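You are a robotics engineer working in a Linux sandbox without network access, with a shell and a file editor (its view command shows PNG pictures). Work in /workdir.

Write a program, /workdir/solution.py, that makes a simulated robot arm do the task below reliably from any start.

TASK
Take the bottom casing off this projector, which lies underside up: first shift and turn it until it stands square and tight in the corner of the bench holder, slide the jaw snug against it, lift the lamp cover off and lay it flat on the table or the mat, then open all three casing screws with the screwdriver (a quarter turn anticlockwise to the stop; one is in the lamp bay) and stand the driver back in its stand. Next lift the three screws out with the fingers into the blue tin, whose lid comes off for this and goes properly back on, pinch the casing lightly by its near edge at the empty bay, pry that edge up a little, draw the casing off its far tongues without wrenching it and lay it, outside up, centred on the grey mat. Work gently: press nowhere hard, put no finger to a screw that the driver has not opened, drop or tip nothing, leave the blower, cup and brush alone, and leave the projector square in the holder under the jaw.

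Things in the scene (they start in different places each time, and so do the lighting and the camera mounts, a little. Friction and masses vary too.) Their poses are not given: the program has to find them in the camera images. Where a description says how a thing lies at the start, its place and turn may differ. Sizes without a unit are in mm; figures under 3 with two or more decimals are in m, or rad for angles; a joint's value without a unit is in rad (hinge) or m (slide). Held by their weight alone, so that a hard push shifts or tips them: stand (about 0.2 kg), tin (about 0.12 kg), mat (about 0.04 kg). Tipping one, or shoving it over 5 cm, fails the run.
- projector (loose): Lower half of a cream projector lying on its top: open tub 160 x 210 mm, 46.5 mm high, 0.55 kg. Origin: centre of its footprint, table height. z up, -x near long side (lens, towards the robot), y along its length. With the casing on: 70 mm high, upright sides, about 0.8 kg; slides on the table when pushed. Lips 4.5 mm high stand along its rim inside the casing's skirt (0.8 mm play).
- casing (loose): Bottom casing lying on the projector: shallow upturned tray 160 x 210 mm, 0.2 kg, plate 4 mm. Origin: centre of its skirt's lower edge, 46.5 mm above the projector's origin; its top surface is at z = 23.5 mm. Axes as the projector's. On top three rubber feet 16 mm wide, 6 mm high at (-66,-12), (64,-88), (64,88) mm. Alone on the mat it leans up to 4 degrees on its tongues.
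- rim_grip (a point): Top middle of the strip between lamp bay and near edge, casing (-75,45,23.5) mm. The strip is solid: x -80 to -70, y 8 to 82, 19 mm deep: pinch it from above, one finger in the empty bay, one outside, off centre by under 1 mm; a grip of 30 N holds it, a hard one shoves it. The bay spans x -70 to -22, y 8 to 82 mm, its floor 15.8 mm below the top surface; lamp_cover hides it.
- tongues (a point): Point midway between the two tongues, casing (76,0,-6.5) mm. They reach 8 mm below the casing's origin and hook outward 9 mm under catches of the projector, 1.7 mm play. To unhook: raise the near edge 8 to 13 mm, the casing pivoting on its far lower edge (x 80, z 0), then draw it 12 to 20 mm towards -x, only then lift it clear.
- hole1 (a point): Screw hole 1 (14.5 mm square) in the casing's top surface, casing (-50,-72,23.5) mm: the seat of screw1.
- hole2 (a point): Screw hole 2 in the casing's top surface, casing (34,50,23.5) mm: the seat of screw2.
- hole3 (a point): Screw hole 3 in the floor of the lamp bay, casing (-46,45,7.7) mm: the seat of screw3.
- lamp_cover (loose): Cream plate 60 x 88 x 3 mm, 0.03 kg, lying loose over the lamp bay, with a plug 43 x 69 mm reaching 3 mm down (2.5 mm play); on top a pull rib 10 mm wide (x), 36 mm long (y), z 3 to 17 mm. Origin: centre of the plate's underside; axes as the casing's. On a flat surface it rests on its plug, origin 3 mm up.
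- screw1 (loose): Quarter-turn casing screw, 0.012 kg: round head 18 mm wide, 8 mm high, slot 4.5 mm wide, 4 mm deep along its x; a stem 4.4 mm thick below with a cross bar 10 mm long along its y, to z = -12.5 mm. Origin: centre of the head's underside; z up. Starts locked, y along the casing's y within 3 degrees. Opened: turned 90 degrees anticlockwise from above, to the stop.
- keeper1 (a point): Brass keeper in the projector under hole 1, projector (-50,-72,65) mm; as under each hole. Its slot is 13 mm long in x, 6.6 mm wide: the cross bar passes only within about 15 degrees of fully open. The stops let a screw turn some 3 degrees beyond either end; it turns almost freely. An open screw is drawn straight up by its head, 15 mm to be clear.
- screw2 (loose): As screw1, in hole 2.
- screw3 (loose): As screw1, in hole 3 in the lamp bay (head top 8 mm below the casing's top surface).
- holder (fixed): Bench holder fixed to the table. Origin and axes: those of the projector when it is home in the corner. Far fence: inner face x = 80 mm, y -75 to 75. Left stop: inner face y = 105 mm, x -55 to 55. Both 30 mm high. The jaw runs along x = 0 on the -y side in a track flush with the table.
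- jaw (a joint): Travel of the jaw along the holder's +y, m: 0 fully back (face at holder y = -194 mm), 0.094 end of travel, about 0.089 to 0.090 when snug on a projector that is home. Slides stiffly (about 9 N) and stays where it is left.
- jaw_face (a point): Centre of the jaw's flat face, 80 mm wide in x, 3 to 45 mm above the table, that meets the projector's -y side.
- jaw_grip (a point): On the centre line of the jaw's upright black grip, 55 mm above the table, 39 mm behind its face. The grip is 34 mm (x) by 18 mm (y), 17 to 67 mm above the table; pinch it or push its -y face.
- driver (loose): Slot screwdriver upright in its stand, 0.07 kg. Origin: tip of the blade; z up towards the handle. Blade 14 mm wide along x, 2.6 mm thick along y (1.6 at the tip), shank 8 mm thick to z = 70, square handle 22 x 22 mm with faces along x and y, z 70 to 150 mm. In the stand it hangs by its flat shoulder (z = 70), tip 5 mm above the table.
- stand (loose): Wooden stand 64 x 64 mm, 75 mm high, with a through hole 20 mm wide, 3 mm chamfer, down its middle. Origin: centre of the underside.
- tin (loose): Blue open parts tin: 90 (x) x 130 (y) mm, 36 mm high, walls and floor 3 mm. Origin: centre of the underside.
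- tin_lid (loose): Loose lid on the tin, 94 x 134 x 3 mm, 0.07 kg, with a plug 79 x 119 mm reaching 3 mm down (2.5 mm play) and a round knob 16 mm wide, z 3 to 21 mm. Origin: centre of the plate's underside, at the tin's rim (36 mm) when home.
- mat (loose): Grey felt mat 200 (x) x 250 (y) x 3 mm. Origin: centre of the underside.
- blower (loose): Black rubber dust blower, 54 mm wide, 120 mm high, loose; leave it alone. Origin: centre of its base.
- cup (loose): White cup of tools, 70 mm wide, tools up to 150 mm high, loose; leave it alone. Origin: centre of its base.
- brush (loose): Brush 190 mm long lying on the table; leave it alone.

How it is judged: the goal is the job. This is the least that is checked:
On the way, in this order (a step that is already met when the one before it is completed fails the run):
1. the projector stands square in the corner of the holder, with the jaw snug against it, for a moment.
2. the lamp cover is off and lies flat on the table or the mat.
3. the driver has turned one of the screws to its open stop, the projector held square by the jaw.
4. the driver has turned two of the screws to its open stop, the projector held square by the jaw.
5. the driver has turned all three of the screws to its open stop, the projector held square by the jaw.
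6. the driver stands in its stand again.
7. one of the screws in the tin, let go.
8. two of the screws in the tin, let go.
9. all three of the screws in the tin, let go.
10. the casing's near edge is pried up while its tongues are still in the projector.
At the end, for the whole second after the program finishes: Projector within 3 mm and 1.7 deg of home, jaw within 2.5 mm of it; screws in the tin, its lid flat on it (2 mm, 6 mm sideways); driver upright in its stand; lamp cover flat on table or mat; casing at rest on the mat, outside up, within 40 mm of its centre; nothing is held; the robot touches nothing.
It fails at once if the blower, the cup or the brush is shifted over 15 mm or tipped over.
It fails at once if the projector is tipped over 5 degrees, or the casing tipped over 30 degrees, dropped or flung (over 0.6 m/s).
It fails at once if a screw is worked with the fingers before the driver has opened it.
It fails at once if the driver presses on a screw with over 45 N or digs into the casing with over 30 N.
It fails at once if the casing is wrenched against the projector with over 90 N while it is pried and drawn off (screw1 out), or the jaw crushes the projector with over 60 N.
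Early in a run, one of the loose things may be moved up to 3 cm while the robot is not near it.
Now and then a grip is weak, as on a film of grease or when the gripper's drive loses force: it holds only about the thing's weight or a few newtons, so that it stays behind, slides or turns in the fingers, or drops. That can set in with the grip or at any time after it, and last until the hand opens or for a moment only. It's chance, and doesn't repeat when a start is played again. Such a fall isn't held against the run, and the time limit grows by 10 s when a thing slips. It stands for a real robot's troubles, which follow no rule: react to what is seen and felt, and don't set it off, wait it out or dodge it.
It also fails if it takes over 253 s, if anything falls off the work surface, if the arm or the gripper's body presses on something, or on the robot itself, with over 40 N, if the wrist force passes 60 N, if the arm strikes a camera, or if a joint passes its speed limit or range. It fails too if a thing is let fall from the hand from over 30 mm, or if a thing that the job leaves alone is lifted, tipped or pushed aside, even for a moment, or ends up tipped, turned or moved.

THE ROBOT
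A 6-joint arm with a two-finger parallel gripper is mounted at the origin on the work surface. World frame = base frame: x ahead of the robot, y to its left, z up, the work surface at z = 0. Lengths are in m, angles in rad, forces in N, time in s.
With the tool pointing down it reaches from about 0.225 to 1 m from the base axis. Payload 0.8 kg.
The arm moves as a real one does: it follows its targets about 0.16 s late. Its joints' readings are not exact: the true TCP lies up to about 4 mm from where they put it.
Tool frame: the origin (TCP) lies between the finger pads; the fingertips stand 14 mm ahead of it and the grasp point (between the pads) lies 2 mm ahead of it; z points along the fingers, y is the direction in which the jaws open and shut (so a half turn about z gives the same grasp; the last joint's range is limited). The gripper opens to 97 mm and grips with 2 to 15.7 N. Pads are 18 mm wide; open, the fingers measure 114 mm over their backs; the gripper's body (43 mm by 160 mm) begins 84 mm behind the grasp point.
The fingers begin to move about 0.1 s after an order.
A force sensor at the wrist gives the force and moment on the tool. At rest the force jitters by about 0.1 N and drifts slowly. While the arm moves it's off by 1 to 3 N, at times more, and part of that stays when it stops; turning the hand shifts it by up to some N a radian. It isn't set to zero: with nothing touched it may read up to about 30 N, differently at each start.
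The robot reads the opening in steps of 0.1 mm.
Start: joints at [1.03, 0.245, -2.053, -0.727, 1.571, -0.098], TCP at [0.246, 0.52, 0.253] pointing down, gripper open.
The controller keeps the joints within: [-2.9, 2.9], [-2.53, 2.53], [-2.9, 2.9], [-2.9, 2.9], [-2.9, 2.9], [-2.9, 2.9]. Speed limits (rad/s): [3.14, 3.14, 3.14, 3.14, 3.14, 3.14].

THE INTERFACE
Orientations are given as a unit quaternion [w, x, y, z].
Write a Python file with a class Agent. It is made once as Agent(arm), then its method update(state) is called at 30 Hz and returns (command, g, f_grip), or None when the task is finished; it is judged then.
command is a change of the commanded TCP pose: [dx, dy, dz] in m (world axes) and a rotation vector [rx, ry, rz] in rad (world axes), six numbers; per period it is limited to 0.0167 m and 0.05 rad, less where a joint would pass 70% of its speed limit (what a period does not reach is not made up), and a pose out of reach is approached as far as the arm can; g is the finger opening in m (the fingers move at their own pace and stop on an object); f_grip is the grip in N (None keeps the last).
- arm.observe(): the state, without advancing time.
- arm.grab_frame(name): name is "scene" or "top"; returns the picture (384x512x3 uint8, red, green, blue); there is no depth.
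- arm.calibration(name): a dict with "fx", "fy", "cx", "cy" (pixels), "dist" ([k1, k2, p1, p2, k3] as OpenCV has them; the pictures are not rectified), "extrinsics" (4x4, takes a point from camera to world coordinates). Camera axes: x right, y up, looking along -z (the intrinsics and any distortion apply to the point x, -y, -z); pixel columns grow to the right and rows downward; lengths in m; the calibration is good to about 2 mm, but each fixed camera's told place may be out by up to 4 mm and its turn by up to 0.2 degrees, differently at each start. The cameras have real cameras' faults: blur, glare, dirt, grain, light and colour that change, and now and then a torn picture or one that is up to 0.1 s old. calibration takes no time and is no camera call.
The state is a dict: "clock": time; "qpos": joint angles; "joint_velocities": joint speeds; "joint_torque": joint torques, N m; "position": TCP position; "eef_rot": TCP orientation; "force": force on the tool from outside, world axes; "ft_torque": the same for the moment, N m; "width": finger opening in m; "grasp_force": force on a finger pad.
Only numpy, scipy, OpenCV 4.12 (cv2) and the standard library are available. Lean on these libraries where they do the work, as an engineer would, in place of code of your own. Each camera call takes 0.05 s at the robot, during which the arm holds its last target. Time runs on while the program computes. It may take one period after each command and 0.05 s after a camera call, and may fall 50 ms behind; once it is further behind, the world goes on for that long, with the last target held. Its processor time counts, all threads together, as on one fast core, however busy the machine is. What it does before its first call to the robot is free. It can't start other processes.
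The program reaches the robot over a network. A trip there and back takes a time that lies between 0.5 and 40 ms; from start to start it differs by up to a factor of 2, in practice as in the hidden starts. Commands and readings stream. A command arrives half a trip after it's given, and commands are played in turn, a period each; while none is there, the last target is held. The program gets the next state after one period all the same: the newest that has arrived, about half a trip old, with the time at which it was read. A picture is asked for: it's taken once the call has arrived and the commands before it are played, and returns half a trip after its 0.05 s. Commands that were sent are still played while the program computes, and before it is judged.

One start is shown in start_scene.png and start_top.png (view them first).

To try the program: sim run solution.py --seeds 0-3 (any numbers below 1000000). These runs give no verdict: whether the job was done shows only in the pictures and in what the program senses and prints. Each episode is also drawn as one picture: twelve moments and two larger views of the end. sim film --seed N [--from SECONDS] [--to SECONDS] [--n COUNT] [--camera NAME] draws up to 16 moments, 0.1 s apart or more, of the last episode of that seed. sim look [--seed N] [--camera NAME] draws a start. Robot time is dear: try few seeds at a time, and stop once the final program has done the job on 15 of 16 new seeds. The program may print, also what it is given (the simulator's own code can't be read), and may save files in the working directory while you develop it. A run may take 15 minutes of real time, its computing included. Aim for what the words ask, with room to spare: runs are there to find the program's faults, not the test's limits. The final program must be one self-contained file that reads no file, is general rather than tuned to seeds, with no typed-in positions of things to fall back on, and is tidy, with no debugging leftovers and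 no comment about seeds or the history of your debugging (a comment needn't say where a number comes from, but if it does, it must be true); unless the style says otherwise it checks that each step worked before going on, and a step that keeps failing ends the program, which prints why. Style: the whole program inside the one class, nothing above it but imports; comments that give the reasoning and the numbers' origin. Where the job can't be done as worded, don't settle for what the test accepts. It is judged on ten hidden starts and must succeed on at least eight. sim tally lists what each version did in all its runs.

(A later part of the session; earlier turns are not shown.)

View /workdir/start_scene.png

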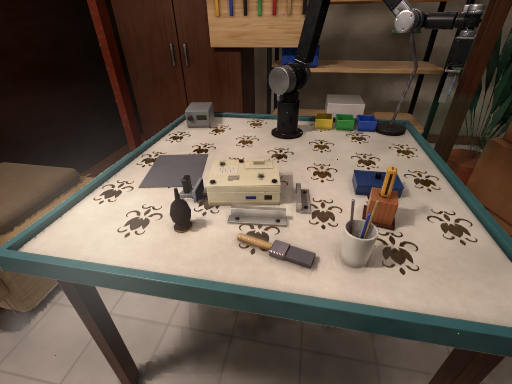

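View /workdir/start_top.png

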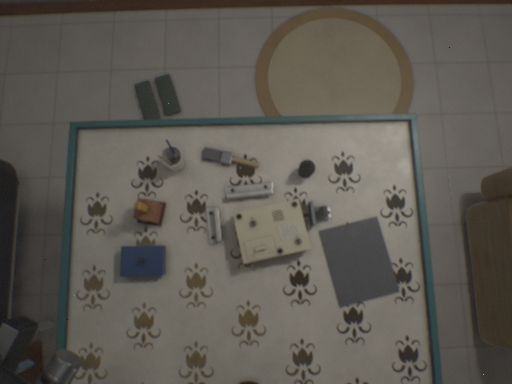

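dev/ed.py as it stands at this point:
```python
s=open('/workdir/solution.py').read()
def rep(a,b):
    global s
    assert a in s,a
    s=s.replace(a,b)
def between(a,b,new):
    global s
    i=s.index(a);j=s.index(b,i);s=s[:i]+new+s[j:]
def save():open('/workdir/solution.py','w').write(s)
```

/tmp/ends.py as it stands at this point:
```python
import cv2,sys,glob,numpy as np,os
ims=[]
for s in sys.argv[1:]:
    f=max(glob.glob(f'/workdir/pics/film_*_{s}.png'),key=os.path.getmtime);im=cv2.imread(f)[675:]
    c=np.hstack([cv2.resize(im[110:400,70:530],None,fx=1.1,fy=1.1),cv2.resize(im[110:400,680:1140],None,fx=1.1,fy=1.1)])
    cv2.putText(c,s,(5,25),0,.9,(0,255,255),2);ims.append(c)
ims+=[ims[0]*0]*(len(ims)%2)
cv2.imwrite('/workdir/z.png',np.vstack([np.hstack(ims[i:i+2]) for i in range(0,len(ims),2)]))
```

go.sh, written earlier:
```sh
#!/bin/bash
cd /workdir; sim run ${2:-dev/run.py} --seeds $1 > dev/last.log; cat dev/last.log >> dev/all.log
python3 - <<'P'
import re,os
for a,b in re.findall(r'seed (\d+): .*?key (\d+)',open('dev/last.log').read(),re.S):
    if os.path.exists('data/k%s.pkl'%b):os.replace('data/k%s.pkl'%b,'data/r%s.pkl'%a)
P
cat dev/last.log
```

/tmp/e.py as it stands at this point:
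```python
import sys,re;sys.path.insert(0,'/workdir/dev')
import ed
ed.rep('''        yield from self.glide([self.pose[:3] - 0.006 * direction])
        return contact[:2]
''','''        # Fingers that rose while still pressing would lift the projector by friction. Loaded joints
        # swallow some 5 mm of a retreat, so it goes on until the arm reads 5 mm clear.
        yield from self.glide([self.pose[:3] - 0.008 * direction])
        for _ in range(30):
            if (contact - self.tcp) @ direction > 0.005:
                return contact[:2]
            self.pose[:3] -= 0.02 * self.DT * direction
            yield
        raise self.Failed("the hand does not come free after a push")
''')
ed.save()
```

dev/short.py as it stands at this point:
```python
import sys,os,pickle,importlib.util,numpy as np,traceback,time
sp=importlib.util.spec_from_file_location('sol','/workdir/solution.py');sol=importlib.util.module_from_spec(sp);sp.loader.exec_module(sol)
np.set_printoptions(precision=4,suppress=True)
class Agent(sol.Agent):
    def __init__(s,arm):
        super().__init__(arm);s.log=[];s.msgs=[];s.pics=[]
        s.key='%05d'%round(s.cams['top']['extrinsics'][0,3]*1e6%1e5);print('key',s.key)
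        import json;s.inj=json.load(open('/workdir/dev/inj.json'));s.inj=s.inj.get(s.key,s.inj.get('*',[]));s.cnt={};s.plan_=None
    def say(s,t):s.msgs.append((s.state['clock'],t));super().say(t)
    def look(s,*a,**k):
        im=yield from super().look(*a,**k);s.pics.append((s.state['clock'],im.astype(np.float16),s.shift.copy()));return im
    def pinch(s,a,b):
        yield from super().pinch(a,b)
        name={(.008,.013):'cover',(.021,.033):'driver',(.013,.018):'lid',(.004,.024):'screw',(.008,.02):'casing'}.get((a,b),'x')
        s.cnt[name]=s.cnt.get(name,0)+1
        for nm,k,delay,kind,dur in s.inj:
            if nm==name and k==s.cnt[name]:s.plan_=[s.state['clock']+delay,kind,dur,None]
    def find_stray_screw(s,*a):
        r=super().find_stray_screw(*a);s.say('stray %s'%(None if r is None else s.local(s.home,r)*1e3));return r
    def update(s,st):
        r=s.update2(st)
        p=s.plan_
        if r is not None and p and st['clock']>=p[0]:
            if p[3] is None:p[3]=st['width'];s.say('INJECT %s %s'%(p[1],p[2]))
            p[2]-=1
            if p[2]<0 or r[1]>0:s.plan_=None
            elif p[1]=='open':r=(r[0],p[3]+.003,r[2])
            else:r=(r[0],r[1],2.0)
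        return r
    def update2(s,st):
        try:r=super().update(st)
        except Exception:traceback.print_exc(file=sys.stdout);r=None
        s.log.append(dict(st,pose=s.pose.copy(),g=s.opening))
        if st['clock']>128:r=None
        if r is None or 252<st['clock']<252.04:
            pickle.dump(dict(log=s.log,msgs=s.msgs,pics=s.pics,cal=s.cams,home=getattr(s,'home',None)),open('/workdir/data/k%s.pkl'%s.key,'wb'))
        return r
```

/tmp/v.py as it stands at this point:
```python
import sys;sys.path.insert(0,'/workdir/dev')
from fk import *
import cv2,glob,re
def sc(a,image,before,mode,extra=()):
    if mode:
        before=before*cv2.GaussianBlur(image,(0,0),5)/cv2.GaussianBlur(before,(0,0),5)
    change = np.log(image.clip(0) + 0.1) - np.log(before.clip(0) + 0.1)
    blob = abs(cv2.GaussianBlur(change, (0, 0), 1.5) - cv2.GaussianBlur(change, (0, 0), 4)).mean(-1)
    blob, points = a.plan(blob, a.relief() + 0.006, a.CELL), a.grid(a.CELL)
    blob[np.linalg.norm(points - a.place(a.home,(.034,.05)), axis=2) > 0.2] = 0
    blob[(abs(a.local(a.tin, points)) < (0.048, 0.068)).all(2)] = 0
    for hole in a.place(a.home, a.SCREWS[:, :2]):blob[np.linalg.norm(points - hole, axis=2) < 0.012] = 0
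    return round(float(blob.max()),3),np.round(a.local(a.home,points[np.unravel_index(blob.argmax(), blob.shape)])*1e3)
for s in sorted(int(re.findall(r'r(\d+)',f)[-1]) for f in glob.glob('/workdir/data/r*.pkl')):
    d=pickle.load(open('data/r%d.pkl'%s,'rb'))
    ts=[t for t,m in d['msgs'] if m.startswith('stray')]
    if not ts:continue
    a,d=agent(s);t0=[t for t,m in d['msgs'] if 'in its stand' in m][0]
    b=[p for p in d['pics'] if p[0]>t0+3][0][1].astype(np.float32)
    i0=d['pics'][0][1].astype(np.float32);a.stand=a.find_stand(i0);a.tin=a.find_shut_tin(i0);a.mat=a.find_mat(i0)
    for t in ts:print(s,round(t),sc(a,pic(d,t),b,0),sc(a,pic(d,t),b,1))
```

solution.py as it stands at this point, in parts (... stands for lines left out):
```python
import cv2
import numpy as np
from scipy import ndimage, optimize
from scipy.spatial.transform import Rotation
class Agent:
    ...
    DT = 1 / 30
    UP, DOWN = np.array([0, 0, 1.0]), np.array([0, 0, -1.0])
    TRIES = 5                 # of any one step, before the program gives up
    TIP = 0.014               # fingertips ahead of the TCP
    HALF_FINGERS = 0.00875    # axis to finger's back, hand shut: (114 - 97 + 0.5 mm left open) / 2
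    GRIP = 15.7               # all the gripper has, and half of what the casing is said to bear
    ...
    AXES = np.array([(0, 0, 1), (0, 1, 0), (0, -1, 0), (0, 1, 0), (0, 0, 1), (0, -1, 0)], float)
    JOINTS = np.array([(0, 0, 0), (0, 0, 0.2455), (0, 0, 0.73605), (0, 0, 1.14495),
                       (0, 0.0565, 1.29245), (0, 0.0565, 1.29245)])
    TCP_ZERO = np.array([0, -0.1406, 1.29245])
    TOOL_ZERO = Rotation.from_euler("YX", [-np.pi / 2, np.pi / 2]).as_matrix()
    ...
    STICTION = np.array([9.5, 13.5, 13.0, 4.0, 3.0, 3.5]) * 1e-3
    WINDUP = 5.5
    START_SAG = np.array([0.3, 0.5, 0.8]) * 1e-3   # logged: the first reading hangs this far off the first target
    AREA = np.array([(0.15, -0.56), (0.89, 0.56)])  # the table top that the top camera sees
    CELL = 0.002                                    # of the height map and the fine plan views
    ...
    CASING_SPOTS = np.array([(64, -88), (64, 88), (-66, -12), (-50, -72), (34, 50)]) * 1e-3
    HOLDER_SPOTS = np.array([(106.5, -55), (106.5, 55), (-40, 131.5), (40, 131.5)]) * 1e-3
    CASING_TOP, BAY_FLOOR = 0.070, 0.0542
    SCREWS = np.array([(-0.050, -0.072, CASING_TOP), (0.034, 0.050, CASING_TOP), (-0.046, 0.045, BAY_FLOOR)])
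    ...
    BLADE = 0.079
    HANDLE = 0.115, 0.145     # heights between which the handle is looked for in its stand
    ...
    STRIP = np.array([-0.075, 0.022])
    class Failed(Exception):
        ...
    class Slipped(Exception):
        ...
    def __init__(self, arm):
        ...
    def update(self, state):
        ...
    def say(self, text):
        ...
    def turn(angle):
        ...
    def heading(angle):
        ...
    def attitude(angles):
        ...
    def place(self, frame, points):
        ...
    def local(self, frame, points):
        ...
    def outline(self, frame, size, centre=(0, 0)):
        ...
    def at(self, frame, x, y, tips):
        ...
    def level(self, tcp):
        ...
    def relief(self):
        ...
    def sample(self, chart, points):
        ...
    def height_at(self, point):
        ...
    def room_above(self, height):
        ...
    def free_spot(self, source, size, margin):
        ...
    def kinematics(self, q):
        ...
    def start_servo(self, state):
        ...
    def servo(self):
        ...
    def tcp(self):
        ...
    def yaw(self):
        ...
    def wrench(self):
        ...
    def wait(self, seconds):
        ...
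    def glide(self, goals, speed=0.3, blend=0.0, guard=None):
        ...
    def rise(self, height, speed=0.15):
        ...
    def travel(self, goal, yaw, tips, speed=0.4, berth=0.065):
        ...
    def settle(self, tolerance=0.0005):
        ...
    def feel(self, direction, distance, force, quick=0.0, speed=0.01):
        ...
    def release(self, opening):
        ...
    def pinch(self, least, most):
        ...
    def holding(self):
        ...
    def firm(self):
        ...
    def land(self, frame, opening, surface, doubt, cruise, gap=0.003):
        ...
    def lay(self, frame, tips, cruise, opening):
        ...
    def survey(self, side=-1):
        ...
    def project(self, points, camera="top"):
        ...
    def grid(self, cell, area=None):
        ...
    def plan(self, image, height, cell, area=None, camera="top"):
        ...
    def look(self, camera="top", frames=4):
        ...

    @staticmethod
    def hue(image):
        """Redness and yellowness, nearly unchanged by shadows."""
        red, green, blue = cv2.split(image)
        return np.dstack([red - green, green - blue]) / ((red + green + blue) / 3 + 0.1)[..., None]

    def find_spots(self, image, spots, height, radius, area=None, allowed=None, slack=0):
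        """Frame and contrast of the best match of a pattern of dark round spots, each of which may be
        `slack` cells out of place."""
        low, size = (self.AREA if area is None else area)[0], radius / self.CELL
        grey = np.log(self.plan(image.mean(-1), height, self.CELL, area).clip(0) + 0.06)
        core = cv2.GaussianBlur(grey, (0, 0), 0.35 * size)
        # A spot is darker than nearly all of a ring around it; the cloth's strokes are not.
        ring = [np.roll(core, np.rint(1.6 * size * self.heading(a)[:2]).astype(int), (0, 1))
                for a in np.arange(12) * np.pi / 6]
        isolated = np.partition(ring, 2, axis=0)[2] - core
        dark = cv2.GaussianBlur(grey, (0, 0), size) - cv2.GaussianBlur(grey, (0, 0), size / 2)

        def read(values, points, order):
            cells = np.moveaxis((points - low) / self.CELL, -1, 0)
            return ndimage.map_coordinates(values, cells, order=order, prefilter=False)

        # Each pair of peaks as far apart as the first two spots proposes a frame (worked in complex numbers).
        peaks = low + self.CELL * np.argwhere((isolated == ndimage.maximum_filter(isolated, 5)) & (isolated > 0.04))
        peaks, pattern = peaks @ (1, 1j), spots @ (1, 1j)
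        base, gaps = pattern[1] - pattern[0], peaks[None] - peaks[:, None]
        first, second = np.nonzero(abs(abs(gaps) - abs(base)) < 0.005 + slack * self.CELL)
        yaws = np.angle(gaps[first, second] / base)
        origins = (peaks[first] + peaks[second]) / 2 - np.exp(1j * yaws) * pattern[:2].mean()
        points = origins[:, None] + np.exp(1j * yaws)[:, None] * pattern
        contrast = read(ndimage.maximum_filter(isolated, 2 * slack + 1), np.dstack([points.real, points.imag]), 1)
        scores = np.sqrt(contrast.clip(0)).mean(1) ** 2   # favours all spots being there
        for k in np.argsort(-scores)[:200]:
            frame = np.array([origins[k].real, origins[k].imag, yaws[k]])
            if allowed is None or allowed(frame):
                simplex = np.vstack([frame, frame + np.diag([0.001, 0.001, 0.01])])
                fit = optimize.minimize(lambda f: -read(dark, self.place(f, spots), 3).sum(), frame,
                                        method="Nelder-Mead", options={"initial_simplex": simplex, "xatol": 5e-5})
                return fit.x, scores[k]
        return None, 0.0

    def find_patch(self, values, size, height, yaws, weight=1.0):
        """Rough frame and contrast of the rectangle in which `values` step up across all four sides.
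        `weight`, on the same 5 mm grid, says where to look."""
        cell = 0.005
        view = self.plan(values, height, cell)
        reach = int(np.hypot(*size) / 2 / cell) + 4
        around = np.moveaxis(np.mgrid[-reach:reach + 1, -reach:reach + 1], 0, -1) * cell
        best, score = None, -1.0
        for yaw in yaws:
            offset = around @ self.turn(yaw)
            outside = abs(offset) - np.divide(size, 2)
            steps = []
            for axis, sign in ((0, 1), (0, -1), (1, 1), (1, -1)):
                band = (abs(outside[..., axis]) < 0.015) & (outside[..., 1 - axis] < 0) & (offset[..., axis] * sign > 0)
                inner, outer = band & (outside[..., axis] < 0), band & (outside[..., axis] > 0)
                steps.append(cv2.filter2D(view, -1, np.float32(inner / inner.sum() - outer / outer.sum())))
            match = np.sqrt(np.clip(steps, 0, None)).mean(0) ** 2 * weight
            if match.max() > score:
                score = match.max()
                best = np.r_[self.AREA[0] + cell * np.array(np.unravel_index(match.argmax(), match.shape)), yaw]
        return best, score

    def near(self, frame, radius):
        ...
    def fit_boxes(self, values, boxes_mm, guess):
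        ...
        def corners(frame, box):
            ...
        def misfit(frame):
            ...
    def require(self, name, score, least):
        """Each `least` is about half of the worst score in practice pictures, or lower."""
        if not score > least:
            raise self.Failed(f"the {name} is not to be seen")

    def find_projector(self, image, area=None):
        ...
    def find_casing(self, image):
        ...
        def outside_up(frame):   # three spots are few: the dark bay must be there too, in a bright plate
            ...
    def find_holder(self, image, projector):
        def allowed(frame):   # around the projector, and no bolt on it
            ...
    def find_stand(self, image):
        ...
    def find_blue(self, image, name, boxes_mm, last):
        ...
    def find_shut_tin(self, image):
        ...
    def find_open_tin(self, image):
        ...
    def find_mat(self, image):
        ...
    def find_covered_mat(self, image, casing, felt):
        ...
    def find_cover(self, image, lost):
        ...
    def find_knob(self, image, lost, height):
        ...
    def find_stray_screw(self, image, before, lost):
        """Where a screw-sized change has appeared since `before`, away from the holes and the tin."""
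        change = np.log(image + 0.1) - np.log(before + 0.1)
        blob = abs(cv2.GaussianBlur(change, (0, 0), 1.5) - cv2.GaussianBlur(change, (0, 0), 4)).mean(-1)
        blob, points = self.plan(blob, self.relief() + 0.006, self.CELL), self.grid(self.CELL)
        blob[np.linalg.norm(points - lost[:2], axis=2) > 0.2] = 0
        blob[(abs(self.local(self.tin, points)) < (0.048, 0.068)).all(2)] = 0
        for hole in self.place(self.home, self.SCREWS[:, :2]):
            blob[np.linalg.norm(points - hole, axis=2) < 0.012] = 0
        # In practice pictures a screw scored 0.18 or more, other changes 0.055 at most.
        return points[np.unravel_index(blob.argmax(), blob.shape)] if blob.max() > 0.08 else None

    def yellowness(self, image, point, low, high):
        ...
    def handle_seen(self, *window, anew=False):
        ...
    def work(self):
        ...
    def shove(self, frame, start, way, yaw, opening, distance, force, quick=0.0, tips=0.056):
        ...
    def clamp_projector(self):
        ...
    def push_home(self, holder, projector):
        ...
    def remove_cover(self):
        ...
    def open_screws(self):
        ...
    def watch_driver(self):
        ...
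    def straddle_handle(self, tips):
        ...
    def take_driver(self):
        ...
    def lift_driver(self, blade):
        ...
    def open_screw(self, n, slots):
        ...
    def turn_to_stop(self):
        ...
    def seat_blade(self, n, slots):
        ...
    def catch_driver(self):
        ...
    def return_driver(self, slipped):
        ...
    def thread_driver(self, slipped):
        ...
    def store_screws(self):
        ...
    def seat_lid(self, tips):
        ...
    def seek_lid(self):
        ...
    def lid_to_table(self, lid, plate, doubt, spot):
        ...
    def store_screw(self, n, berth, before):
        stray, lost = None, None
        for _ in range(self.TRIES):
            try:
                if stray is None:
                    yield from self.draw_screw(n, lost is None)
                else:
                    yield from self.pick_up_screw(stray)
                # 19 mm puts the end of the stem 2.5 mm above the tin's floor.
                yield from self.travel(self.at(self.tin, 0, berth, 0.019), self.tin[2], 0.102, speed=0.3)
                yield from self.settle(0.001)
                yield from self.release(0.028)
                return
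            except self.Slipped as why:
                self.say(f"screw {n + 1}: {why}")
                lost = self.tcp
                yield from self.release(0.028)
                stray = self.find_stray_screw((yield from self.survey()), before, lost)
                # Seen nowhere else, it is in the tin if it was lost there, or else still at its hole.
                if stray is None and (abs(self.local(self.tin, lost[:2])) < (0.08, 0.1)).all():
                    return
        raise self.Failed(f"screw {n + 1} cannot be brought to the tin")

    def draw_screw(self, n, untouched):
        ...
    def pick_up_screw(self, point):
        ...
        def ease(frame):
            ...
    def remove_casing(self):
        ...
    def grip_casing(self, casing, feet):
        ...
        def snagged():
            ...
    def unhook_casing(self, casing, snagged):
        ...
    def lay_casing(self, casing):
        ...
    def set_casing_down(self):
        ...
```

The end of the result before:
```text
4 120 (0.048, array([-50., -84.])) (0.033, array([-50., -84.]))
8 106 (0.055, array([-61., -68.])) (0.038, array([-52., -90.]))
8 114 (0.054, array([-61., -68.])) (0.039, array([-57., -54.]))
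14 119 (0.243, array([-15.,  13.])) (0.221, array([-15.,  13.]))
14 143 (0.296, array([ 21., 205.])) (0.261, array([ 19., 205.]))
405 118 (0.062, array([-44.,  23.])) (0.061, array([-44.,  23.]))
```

```bash
cd /workdir && cat > /tmp/e.py <<'P'
import sys;sys.path.insert(0,'/workdir/dev')
import ed
ed.rep('''        # In practice pictures a screw scored 0.18 or more, other changes 0.055 at most.
''','''        # In practice a screw scored 0.18 or more; changing light on the bay's floor reached some 0.08.
''')
ed.rep("if blob.max() > 0.08 else None","if blob.max() > 0.125 else None")
ed.rep('''                lost = self.tcp
                yield from self.release(0.028)
''','''                first, lost = lost is None, self.tcp
                yield from self.release(0.028)
                if first and np.linalg.norm(self.local(self.home, lost[:2]) - self.SCREWS[n, :2]) < 0.005:
                    continue   # lost right above its hole, it is most likely still in it
''')
ed.save()
P
python3 /tmp/e.py; sed -n '/def store_screw(/,/def draw_screw/p' solution.py; awk 'length>120{print FNR": "length}' solution.py; sed -i "s/if st\['clock'\]>128/if st['clock']>150/" dev/short.py; echo '{"*":[["screw",1,0.4,"open",8],["screw",3,2.1,"open",8]]}' > dev/inj.json; dev/go.sh 405 dev/short.py; echo '{}' > dev/inj.json; md5sum solution.py
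```

```text
    def store_screw(self, n, berth, before):
        stray, lost = None, None
        for _ in range(self.TRIES):
            try:
                if stray is None:
                    yield from self.draw_screw(n, lost is None)
                else:
                    yield from self.pick_up_screw(stray)
                # 19 mm puts the end of the stem 2.5 mm above the tin's floor.
                yield from self.travel(self.at(self.tin, 0, berth, 0.019), self.tin[2], 0.102, speed=0.3)
                yield from self.settle(0.001)
                yield from self.release(0.028)
                return
            except self.Slipped as why:
                self.say(f"screw {n + 1}: {why}")
                first, lost = lost is None, self.tcp
                yield from self.release(0.028)
                if first and np.linalg.norm(self.local(self.home, lost[:2]) - self.SCREWS[n, :2]) < 0.005:
                    continue   # lost right above its hole, it is most likely still in it
                stray = self.find_stray_screw((yield from self.survey()), before, lost)
                # Seen nowhere else, it is in the tin if it was lost there, or else still at its hole.
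                if stray is None and (abs(self.local(self.tin, lost[:2])) < (0.08, 0.1)).all():
                    return
        raise self.Failed(f"screw {n + 1} cannot be brought to the tin")

    def draw_screw(self, n, untouched):
seed 405: ran (151.47 s, 0.96 s of it while the program computed)
  peaks (forces smoothed over 0.04 s; joint_speed as a share of its limit): {'wrist_N': 23.26, 'joint_speed': 0.57}
  printed:
    key 37207
      40.8 s  the projector is home under the jaw
      48.5 s  the lamp cover lies on the table
      89.9 s  the screws are open and the driver is in its stand
     105.5 s  INJECT open 8
     124.5 s  INJECT open 8
     125.1 s  screw 3: it has moved in the fingers or left them
     127.9 s  stray [-34.6804 242.7421]
     145.6 s  the screws are in the tin and its lid is on
seed 405 drawn, picture: /workdir/pics/film_88_405.png
1 run
ca615bd4aa78405f2b61f1ebd89e8ad6  solution.py
```

```bash
cd /workdir && sim run solution.py --seeds 500-503 | tee -a dev/final5.log | grep -v drawn; sim run solution.py --seeds 504-507 | tee -a dev/final5.log | grep -v drawn; python3 /tmp/ends.py 500 501 502 503 504 505 506 507
```

View /workdir/z.png

```text
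seed 500: ran (163.71 s, 0.86 s of it while the program computed)
  peaks (forces smoothed over 0.04 s; joint_speed as a share of its limit): {'wrist_N': 23.91, 'joint_speed': 0.59}
  printed:
      39.0 s  the projector is home under the jaw
      46.8 s  the lamp cover lies on the table
      91.2 s  the screws are open and the driver is in its stand
     134.1 s  the screws are in the tin and its lid is on
     162.4 s  the casing lies on the mat
seed 501: ran (160.66 s, 0.69 s of it while the program computed)
  peaks (forces smoothed over 0.04 s; joint_speed as a share of its limit): {'wrist_N': 26.13, 'joint_speed': 0.58}
  printed:
      39.3 s  the projector is home under the jaw
      46.9 s  the lamp cover lies on the table
      90.2 s  the screws are open and the driver is in its stand
     132.3 s  the screws are in the tin and its lid is on
     159.3 s  the casing lies on the mat
seed 502: ran (159.53 s, 1.11 s of it while the program computed)
  peaks (forces smoothed over 0.04 s; joint_speed as a share of its limit): {'wrist_N': 27.22, 'joint_speed': 0.57}
  printed:
      39.7 s  the projector is home under the jaw
      47.4 s  the lamp cover lies on the table
      89.3 s  the screws are open and the driver is in its stand
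     131.2 s  the screws are in the tin and its lid is on
     158.2 s  the casing lies on the mat
seed 503: ran (158.76 s, 0.77 s of it while the program computed)
  peaks (forces smoothed over 0.04 s; joint_speed as a share of its limit): {'wrist_N': 26.09, 'joint_speed': 0.57}
  printed:
      39.6 s  the projector is home under the jaw
      47.3 s  the lamp cover lies on the table
      88.5 s  the screws are open and the driver is in its stand
     131.2 s  the screws are in the tin and its lid is on
     157.4 s  the casing lies on the mat
4 run
seed 504: ran (151.31 s, 0.85 s of it while the program computed)
  peaks (forces smoothed over 0.04 s; joint_speed as a share of its limit): {'wrist_N': 26.75, 'joint_speed': 0.57}
  printed:
      38.0 s  the projector is home under the jaw
      45.1 s  the lamp cover lies on the table
      87.3 s  the screws are open and the driver is in its stand
     130.2 s  the screws are in the tin and its lid is on
     149.6 s  giving up: the mat is not to be seen
seed 505: ran (182.67 s, 1.02 s of it while the program computed)
  peaks (forces smoothed over 0.04 s; joint_speed as a share of its limit): {'wrist_N': 24.6, 'joint_speed': 0.6}
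  printed:
      38.1 s  the projector is home under the jaw
      45.9 s  the lamp cover lies on the table
      91.8 s  the screws are open and the driver is in its stand
      97.1 s  lid: it has moved in the fingers or left them
     107.3 s  lid: it has moved in the fingers or left them
     153.5 s  the screws are in the tin and its lid is on
     181.4 s  the casing lies on the mat
seed 506: ran (160.03 s, 1.17 s of it while the program computed)
  peaks (forces smoothed over 0.04 s; joint_speed as a share of its limit): {'wrist_N': 23.81, 'joint_speed': 0.57}
  printed:
      39.2 s  the projector is home under the jaw
      46.5 s  the lamp cover lies on the table
      87.9 s  the screws are open and the driver is in its stand
     131.9 s  the screws are in the tin and its lid is on
     158.7 s  the casing lies on the mat
seed 507: ran (161.2 s, 0.63 s of it while the program computed)
  peaks (forces smoothed over 0.04 s; joint_speed as a share of its limit): {'wrist_N': 28.83, 'joint_speed': 0.57}
  printed:
      39.0 s  the projector is home under the jaw
      46.7 s  the lamp cover lies on the table
      88.3 s  the screws are open and the driver is in its stand
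     132.6 s  the screws are in the tin and its lid is on
     159.9 s  the casing lies on the mat
4 run
```

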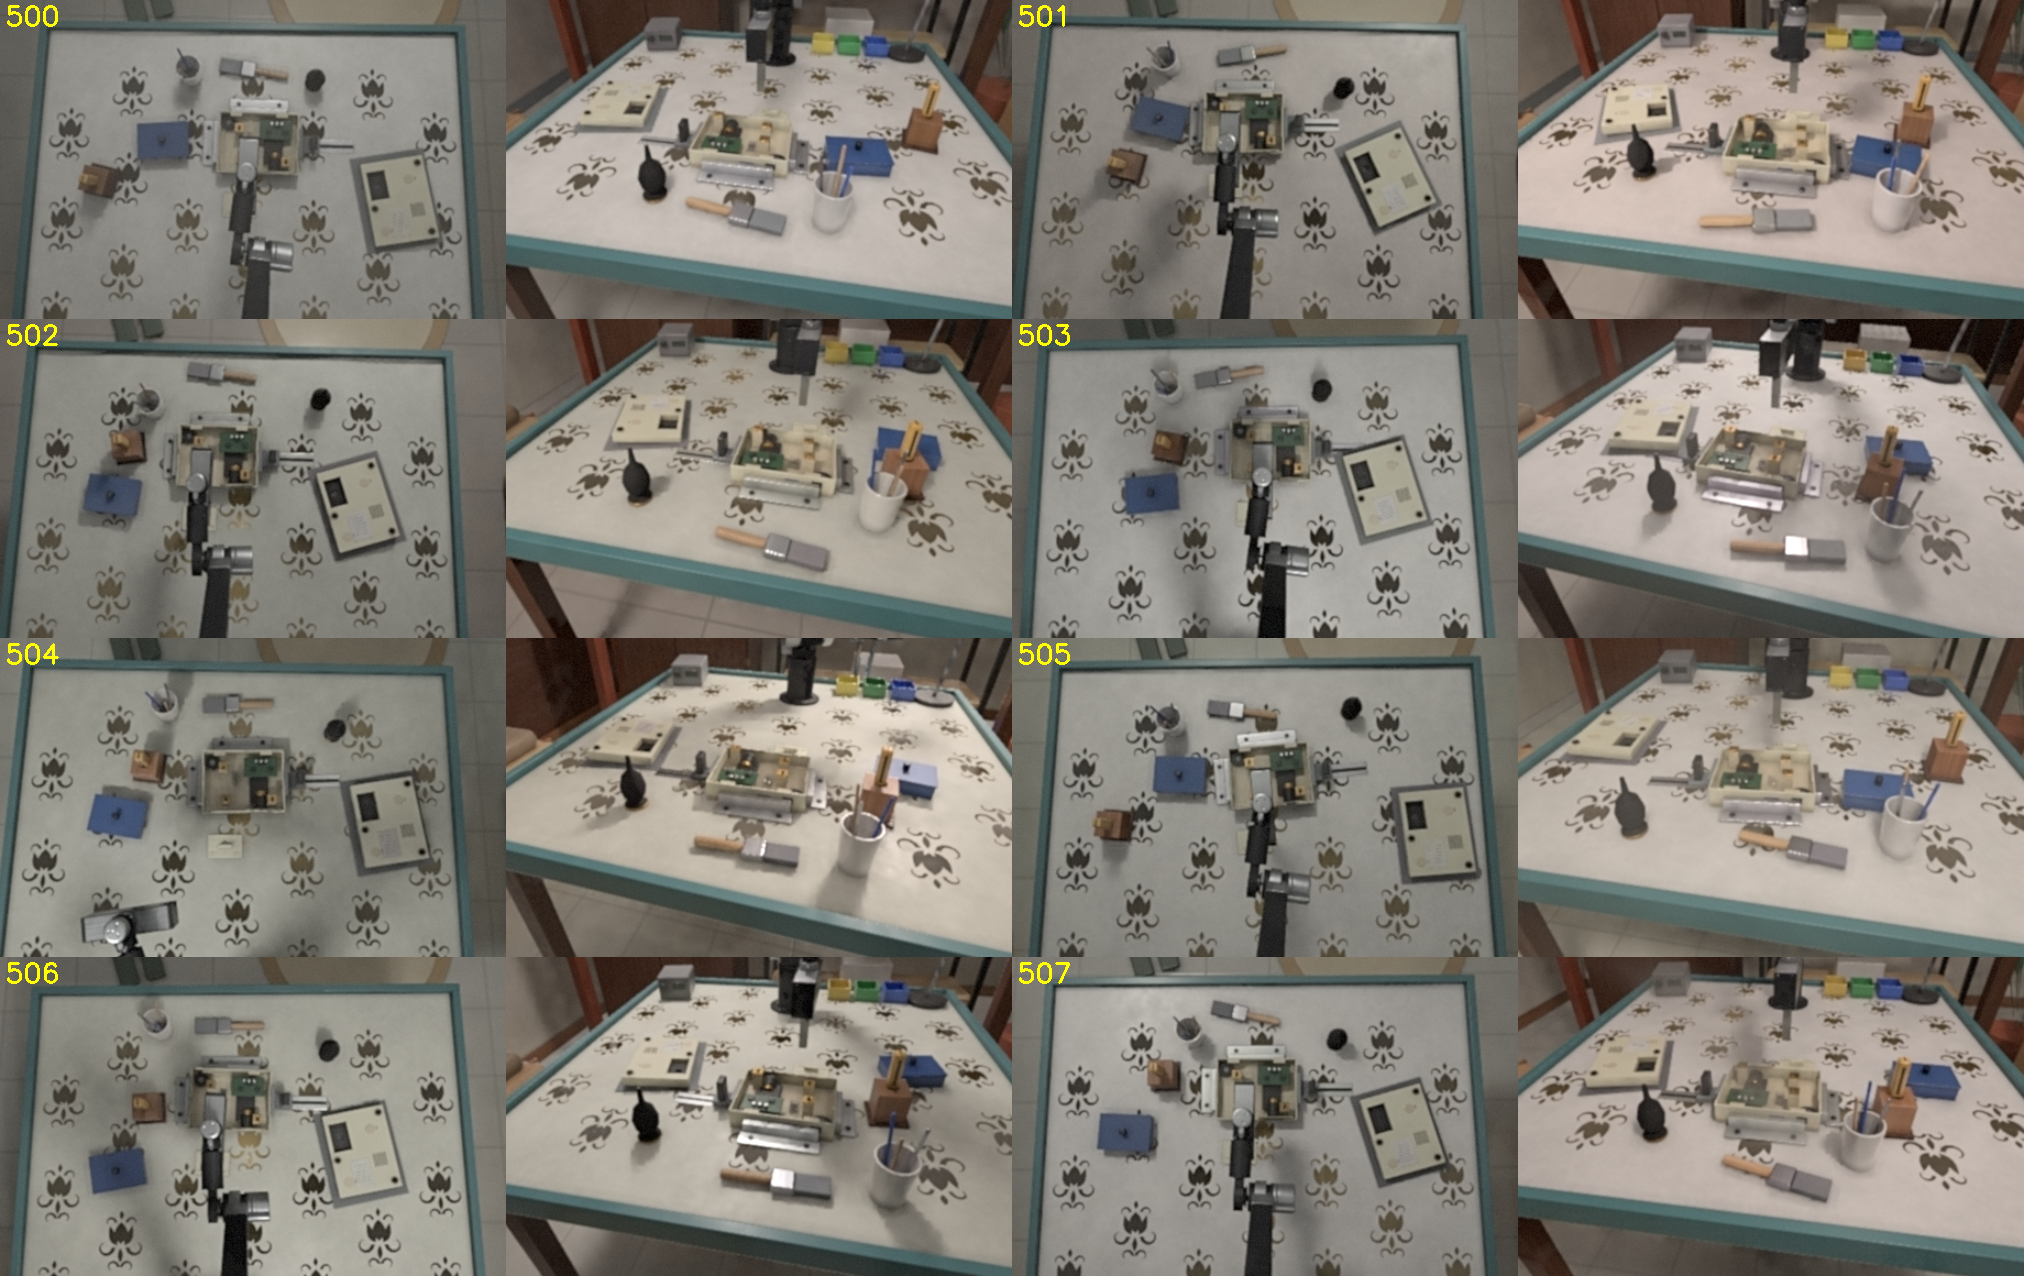

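```bash
cd /workdir && cat > dev/scores.py <<'P'
import importlib.util,numpy as np,pickle
sp=importlib.util.spec_from_file_location('sol','/workdir/solution.py');sol=importlib.util.module_from_spec(sp);sp.loader.exec_module(sol)
class Agent(sol.Agent):
    def require(s,n,sc,l):s.out.append('%s %.2f/%.2f'%(n[:6],sc,l))
    def work(s):
        s.out=[];im=yield from s.look()
        p=s.find_projector(im);h=s.find_holder(im,p);st=s.find_stand(im);t=s.find_shut_tin(im);m=s.find_mat(im)
        key='%05d'%round(s.cams['top']['extrinsics'][0,3]*1e6%1e5)
        pickle.dump(dict(im=im.astype(np.float16),cal=s.cams),open('/workdir/data/s%s.pkl'%key,'wb'))
        print(key,*s.out,'|',np.round(s.local(h,p[:2])*1e3),np.round(m,2),np.round(st,2),np.round(t,2))
P
sim run dev/scores.py --seeds 504,505,600-613 | grep "projec" | cut -c1-190
```

```text
    16081 projec 0.63/0.20 holder 0.40/0.10 driver 0.93/0.35 tin 0.96/0.40 mat 0.20/0.07 | [-36. -27.] [ 0.48 -0.37 -1.39] [ 0.62  0.23 -0.12] [ 0.49  0.31 -0.15]
    24976 projec 0.45/0.20 holder 0.40/0.10 driver 0.91/0.35 tin 0.96/0.40 mat 0.26/0.07 | [-53. -56.] [ 0.45 -0.41 -1.49] [ 0.47  0.39 -0.09] [ 0.59  0.23 -0.04]
    29782 projec 0.47/0.20 holder 0.26/0.10 driver 0.92/0.35 tin 0.93/0.40 mat 0.22/0.07 | [-35. -44.] [ 0.41 -0.41 -1.53] [ 0.63  0.28 -0.1 ] [0.51 0.36 0.1 ]
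    12510 projec 0.62/0.20 holder 0.47/0.10 driver 0.89/0.35 tin 0.97/0.40 mat 0.25/0.07 | [-49. -37.] [ 0.41 -0.4  -1.3 ] [ 0.48  0.34 -0.21] [ 0.61  0.28 -0.19]
    34604 projec 0.57/0.20 holder 0.49/0.10 driver 0.83/0.35 tin 0.94/0.40 mat 0.19/0.07 | [-46. -25.] [ 0.48 -0.42 -1.43] [0.64 0.29 0.25] [0.48 0.37 0.05]
    25866 projec 0.67/0.20 holder 0.44/0.10 driver 0.87/0.35 tin 0.96/0.40 mat 0.19/0.07 | [-36. -32.] [ 0.51 -0.39 -1.35] [0.42 0.28 0.24] [ 0.63  0.28 -0.12]
    25010 projec 0.61/0.20 holder 0.40/0.10 driver 0.91/0.35 tin 0.95/0.40 mat 0.32/0.07 | [-61. -24.] [ 0.49 -0.38 -1.37] [0.59 0.21 0.27] [ 0.48  0.32 -0.18]
    19432 projec 0.61/0.20 holder 0.41/0.10 driver 0.93/0.35 tin 0.92/0.40 mat 0.34/0.07 | [-59. -45.] [ 0.46 -0.4  -1.41] [ 0.42  0.35 -0.01] [0.69 0.19 0.25]
    14108 projec 0.66/0.20 holder 0.12/0.10 driver 0.93/0.35 tin 0.97/0.40 mat 0.22/0.07 | [-69. -47.] [ 0.46 -0.32 -1.27] [0.43 0.35 0.08] [0.61 0.28 0.21]
    24435 projec 0.64/0.20 holder 0.44/0.10 driver 0.95/0.35 tin 0.95/0.40 mat 0.22/0.07 | [-57. -40.] [ 0.46 -0.42 -1.5 ] [ 0.58  0.26 -0.18] [0.41 0.38 0.15]
    23440 projec 0.63/0.20 holder 0.36/0.10 driver 0.88/0.35 tin 0.95/0.40 mat 0.25/0.07 | [-41. -56.] [ 0.52 -0.37 -1.35] [0.63 0.21 0.13] [ 0.46  0.29 -0.11]
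    32115 projec 0.40/0.20 holder 0.27/0.10 driver 0.87/0.35 tin 0.97/0.40 mat 0.27/0.07 | [-70. -43.] [ 0.41 -0.42 -1.47] [ 0.46  0.29 -0.03] [0.6  0.28 0.23]
    27993 projec 0.55/0.20 holder 0.42/0.10 driver 0.84/0.35 tin 0.91/0.40 mat 0.23/0.07 | [-47. -56.] [ 0.47 -0.4  -1.37] [ 0.46  0.3  -0.14] [0.67 0.23 0.09]
    18701 projec 0.65/0.20 holder 0.41/0.10 driver 0.89/0.35 tin 0.95/0.40 mat 0.29/0.07 | [-46. -56.] [ 0.47 -0.39 -1.34] [ 0.63  0.29 -0.07] [ 0.46  0.36 -0.14]
    19950 projec 0.62/0.20 holder 0.47/0.10 driver 0.91/0.35 tin 0.94/0.40 mat 0.34/0.07 | [-60. -44.] [ 0.42 -0.42 -1.57] [ 0.62  0.27 -0.22] [ 0.48  0.35 -0.22]
    35338 projec 0.43/0.20 holder 0.24/0.10 driver 0.81/0.35 tin 0.93/0.40 mat 0.28/0.07 | [-36. -25.] [ 0.49 -0.34 -1.38] [ 0.5   0.32 -0.06] [ 0.66  0.29 -0.24]
```

```bash
cd /workdir && cat > /tmp/v.py <<'P'
import sys;sys.path.insert(0,'/workdir')
import solution,pickle,numpy as np,cv2
out=[]
for k in ('14108','35338','32115'):
    d=pickle.load(open(f'/workdir/data/s{k}.pkl','rb'))
    class A:
        def calibration(s,n):return d['cal'][n]
    a=solution.Agent(A());im=d['im'].astype(np.float32)
    p=a.find_projector(im);h=a.find_holder(im,p);print(p,h)
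    u,v=a.project(np.r_[h[:2],0]).astype(int)
    c=cv2.resize(np.clip(im[v-55:v+55,u-55:u+55]*200,0,255).astype(np.uint8)[...,::-1],None,fx=6,fy=6,interpolation=cv2.INTER_CUBIC)
    for q in a.project(np.c_[a.place(h,a.HOLDER_SPOTS),[.008]*4]):cv2.circle(c,tuple(np.int32((q-(u-55,v-55)+.5)*6)),18,(0,255,0))
    out.append(c)
cv2.imwrite('/workdir/z.png',np.hstack(out))
P
python3 /tmp/v.py
```

View /workdir/z.png

```text
[ 0.55841202 -0.0241246  -0.19168733] [ 0.62836908  0.0219315  -0.01247657]
[0.57634086 0.00422907 0.21046159] [ 0.61238624  0.02868555 -0.00249458]
[ 0.49028265 -0.03116485 -0.14998608] [ 0.56110902  0.01164907 -0.00846819]
```

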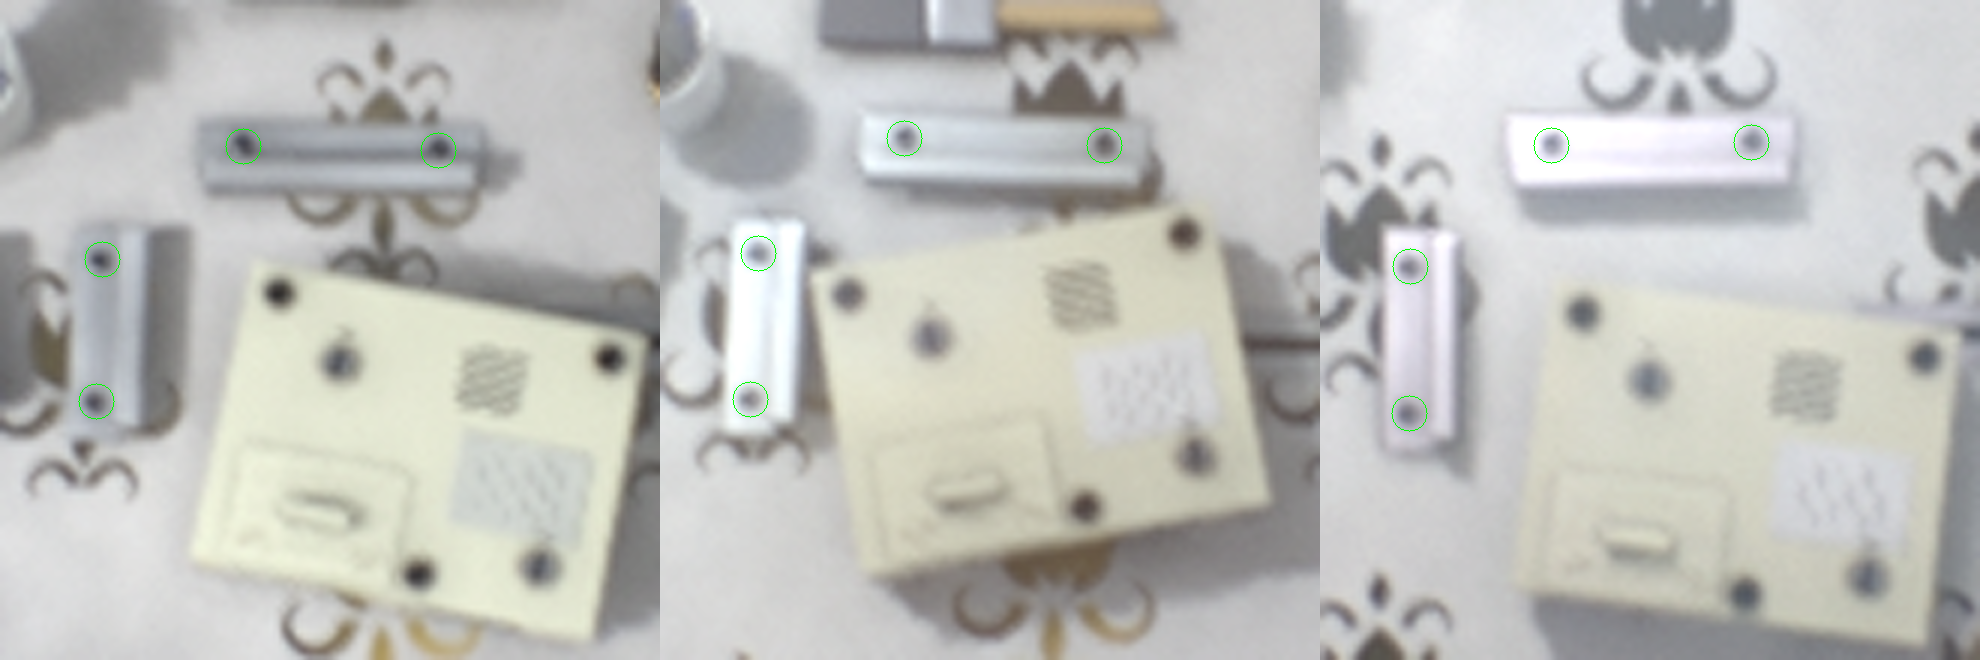

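```bash
cd /workdir && cp solution.py dev/v_500.py && cat > /tmp/e.py <<'P'
import sys;sys.path.insert(0,'/workdir/dev')
import ed
ed.between("        contrast = read(ndimage.maximum_filter(isolated","    def find_patch(",'''
        def score(spot_points, reach):   # favours all spots being there
            contrast = read(ndimage.maximum_filter(isolated, 2 * reach + 1), spot_points, 1)
            return np.sqrt(contrast.clip(0)).mean(-1) ** 2

        def refine(frame):
            simplex = np.vstack([frame, frame + np.diag([0.001, 0.001, 0.01])])
            return optimize.minimize(lambda f: -read(dark, self.place(f, spots), 3).sum(), frame, method="Nelder-Mead",
                                     options={"initial_simplex": simplex, "xatol": 5e-5}).x

        # Peaks lie on the grid, so a proposal is a cell or two out; the best few are judged after a fit.
        order = np.argsort(-score(np.dstack([points.real, points.imag]), slack + 1))[:200]
        frames = [frame for frame in np.c_[origins.real, origins.imag, yaws][order] if allowed is None or allowed(frame)]
        fits = [(frame, score(self.place(frame, spots), slack)) for frame in map(refine, frames[:3])]
        return max(fits, key=lambda fit: fit[1], default=(None, 0.0))

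''')
ed.s=ed.s.replace("        frames = [frame for frame in np.c_[origins.real, origins.imag, yaws][order] if allowed is None or allowed(frame)]\n","        frames = list(filter(allowed or len, np.c_[origins.real, origins.imag, yaws][order]))\n")
ed.s=ed.s.replace("filter(allowed or len,","filter(allowed,").replace("area=None, allowed=None, slack=0","area=None, allowed=lambda frame: True, slack=0")
ed.save()
P
python3 /tmp/e.py; awk 'length>120{print FNR": "length}' solution.py; cat > /tmp/v.py <<'P'
import sys;sys.path.insert(0,'/workdir');sys.path.insert(0,'/workdir/dev')
import solution,v_500,pickle,numpy as np,cv2,glob,time
np.set_printoptions(precision=1,suppress=True,linewidth=200)
def mk(mod,cal):
    class A:
        def calibration(s,n):return cal[n]
    a=mod.Agent(A());a.sc=[];a.require=lambda n,s,l:a.sc.append(round(float(s),2));return a
for f in sorted(glob.glob('data/s?????.pkl'))+sorted(glob.glob('data/r*.pkl')):
    d=pickle.load(open(f,'rb'));im=(d['im'] if 'im' in d else d['pics'][0][1]).astype(np.float32);R=[]
    for mod in (v_500,solution):
        a=mk(mod,d['cal']);t=time.process_time();p=a.find_projector(im);h=a.find_holder(im,p);r=[p,h];dt=time.process_time()-t
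        if 'msgs' in d and d['msgs'] and d['home'] is not None and len(d['pics'])>3:
            a.home=d['home'];a.shift=d['pics'][-1][2]
            for tt,pp,_ in d['pics']:
                if tt>134 and any(abs(tt-x)<.3 and m.startswith('casing score') for x,m in d['msgs']) or (pp is d['pics'][-1][1] and 'on the mat' in d['msgs'][-1][1]):r.append(a.find_casing(pp.astype(np.float32))[0])
        R.append((np.array(r),a.sc,dt))
    print(f[5:-4],R[0][1],R[1][1],(abs(R[0][0]-R[1][0]).max(0)*[1e3,1e3,57.3]),'%.2f %.2f'%(R[0][2],R[1][2]))
d=pickle.load(open('data/s16081.pkl','rb'));a=mk(solution,d['cal']);b=d['im'].astype(np.float32)
a.home=a.find_holder(b,a.find_projector(b));a.mat=m0=a.find_mat(b)
f=[x for x in glob.glob('pics/film_*_504.png')];f.sort(key=lambda x:int(x.split('_')[1]))
im=cv2.resize(cv2.imread(f[0])[675:,:600,::-1],(512,384),interpolation=cv2.INTER_AREA).astype(np.float32)
im/=np.float32(np.percentile(a.plan(im,0,.01),70,axis=(0,1)))
c,_=a.find_casing(im);felt=np.median(a.plan(b,.003,.01,a.mat[:2]+[(-.07,-.07),(.07,.07)]),axis=(0,1))
a.sc=[];m=a.find_covered_mat(im,c,felt);print(f,felt*100,a.sc,(m-m0)*[1e3,1e3,57.3],a.local(m0,c[:2])*1e3)
u,v=a.project(np.r_[m0[:2],0]).astype(int)
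cv2.imwrite('z.png',np.hstack([cv2.resize(np.clip(x[v-60:v+60,u-60:u+60]*200,0,255).astype(np.uint8)[...,::-1],None,fx=5,fy=5) for x in (b,im)]))
P
python3 /tmp/v.py
```

View /workdir/z.png

```text
s12510 [0.62, 0.47] [0.62, 0.47] [0. 0. 0.] 0.09 0.09
s14108 [0.66, 0.12] [0.67, 0.4] [0. 0. 0.] 0.08 0.09
s16081 [0.63, 0.4] [0.65, 0.42] [0. 0. 0.] 0.07 0.09
s18701 [0.65, 0.41] [0.67, 0.41] [0. 0. 0.] 0.07 0.10
s19432 [0.61, 0.41] [0.61, 0.39] [0. 0. 0.] 0.11 0.12
s19950 [0.62, 0.47] [0.63, 0.46] [0. 0. 0.] 0.11 0.10
s23440 [0.63, 0.36] [0.63, 0.42] [0. 0. 0.] 0.08 0.10
s24435 [0.64, 0.44] [0.65, 0.44] [0. 0. 0.] 0.08 0.12
s24976 [0.45, 0.4] [0.46, 0.4] [0. 0. 0.] 0.13 0.16
s25010 [0.61, 0.4] [0.61, 0.46] [0. 0. 0.] 0.12 0.16
s25866 [0.67, 0.44] [0.68, 0.45] [0. 0. 0.] 0.13 0.14
s27993 [0.55, 0.42] [0.55, 0.43] [0. 0. 0.] 0.10 0.14
s29782 [0.46, 0.26] [0.47, 0.27] [0. 0. 0.] 0.12 0.10
s32115 [0.4, 0.27] [0.39, 0.29] [0. 0. 0.] 0.09 0.14
s34604 [0.57, 0.49] [0.58, 0.49] [0. 0. 0.] 0.12 0.15
s35338 [0.43, 0.24] [0.45, 0.32] [0. 0. 0.] 0.12 0.13
r0 [0.44, 0.25, 0.78] [0.43, 0.25, 0.78] [0. 0. 0.] 0.14 0.14
r1 [0.59, 0.34] [0.6, 0.34] [0. 0. 0.] 0.11 0.14
r10 [0.68, 0.39, 0.87, 0.84] [0.68, 0.42, 0.87, 0.84] [0. 0. 0.] 0.14 0.16
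r103 [0.58, 0.35, 0.76] [0.6, 0.39, 0.76] [0. 0. 0.] 0.13 0.13
r104 [0.63, 0.4, 0.7] [0.65, 0.43, 0.7] [0. 0. 0.] 0.10 0.13
r105 [0.5, 0.34] [0.5, 0.35] [0. 0. 0.] 0.10 0.11
r106 [0.63, 0.41] [0.64, 0.45] [0. 0. 0.] 0.11 0.14
r11 [0.45, 0.24] [0.47, 0.28] [0. 0. 0.] 0.10 0.12
r12 [0.61, 0.47, 0.76, 0.8] [0.62, 0.47, 0.79, 0.8] [0. 0. 0.] 0.11 0.11
r13 [0.52, 0.32, 0.76] [0.54, 0.36, 0.76] [0. 0. 0.] 0.06 0.10
r14 [0.55, 0.33, 0.69] [0.57, 0.4, 0.69] [0. 0. 0.] 0.08 0.08
r2 [0.66, 0.41, 0.86] [0.67, 0.44, 0.86] [0. 0. 0.] 0.07 0.09
r203 [0.63, 0.34, 0.78] [0.64, 0.37, 0.78] [0. 0. 0.] 0.08 0.07
r3 [0.56, 0.42, 0.65, 0.76] [0.57, 0.41, 0.65, 0.76] [0. 0. 0.] 0.08 0.08
r301 [0.57, 0.28] [0.57, 0.32] [0. 0. 0.] 0.06 0.07
r4 [0.56, 0.39, 0.64] [0.57, 0.38, 0.64] [0. 0. 0.] 0.07 0.09
r405 [0.66, 0.37] [0.66, 0.39] [0. 0. 0.] 0.11 0.13
r5 [0.59, 0.38, 0.75, 0.76] [0.6, 0.39, 0.75, 0.76] [0. 0. 0.] 0.08 0.10
r6 [0.67, 0.47] [0.67, 0.46] [0. 0. 0.] 0.07 0.09
r7 [0.65, 0.46] [0.66, 0.47] [0. 0. 0.] 0.09 0.09
r8 [0.59, 0.38, 0.73, 0.67] [0.6, 0.44, 0.73, 0.67] [0. 0. 0.] 0.08 0.08
r9 [0.64, 0.38, 0.79, 0.77] [0.64, 0.41, 0.79, 0.77] [0. 0. 0.] 0.06 0.10
['pics/film_96_504.png', 'pics/film_112_504.png'] [57.8 58.  64.1] [0.19] [30.4 -7.7 -1.4] [ 7.5 32. ]
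```

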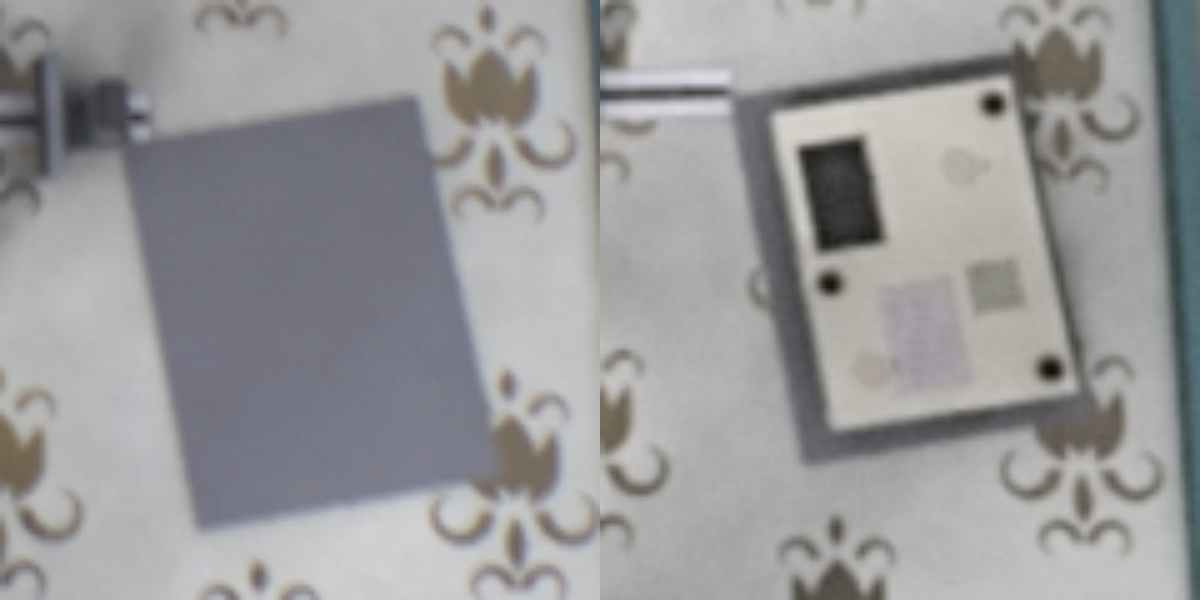

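Call bash:
```json
{"restart": true}
```

```bash
cd /workdir && cp solution.py dev/unrun_rescoring.py && cp dev/v_500.py solution.py && md5sum solution.py && sed -i 's/"""Each `least` is about half of the worst score in practice pictures, or lower."""/"""Each `least` is under half of the usual score in practice pictures."""/' solution.py && diff dev/v_500.py solution.py; python3 -c "import solution" && grep -n -i "seed\|debug\|todo\|open(\|print(" solution.py; timeout 480 sim run solution.py --seeds 508-511 | tee -a dev/final5.log | grep -v drawn; timeout 20 sim tally | tail -14; timeout 20 python3 /tmp/ends.py 508 509 510 511
```

View /workdir/z.png

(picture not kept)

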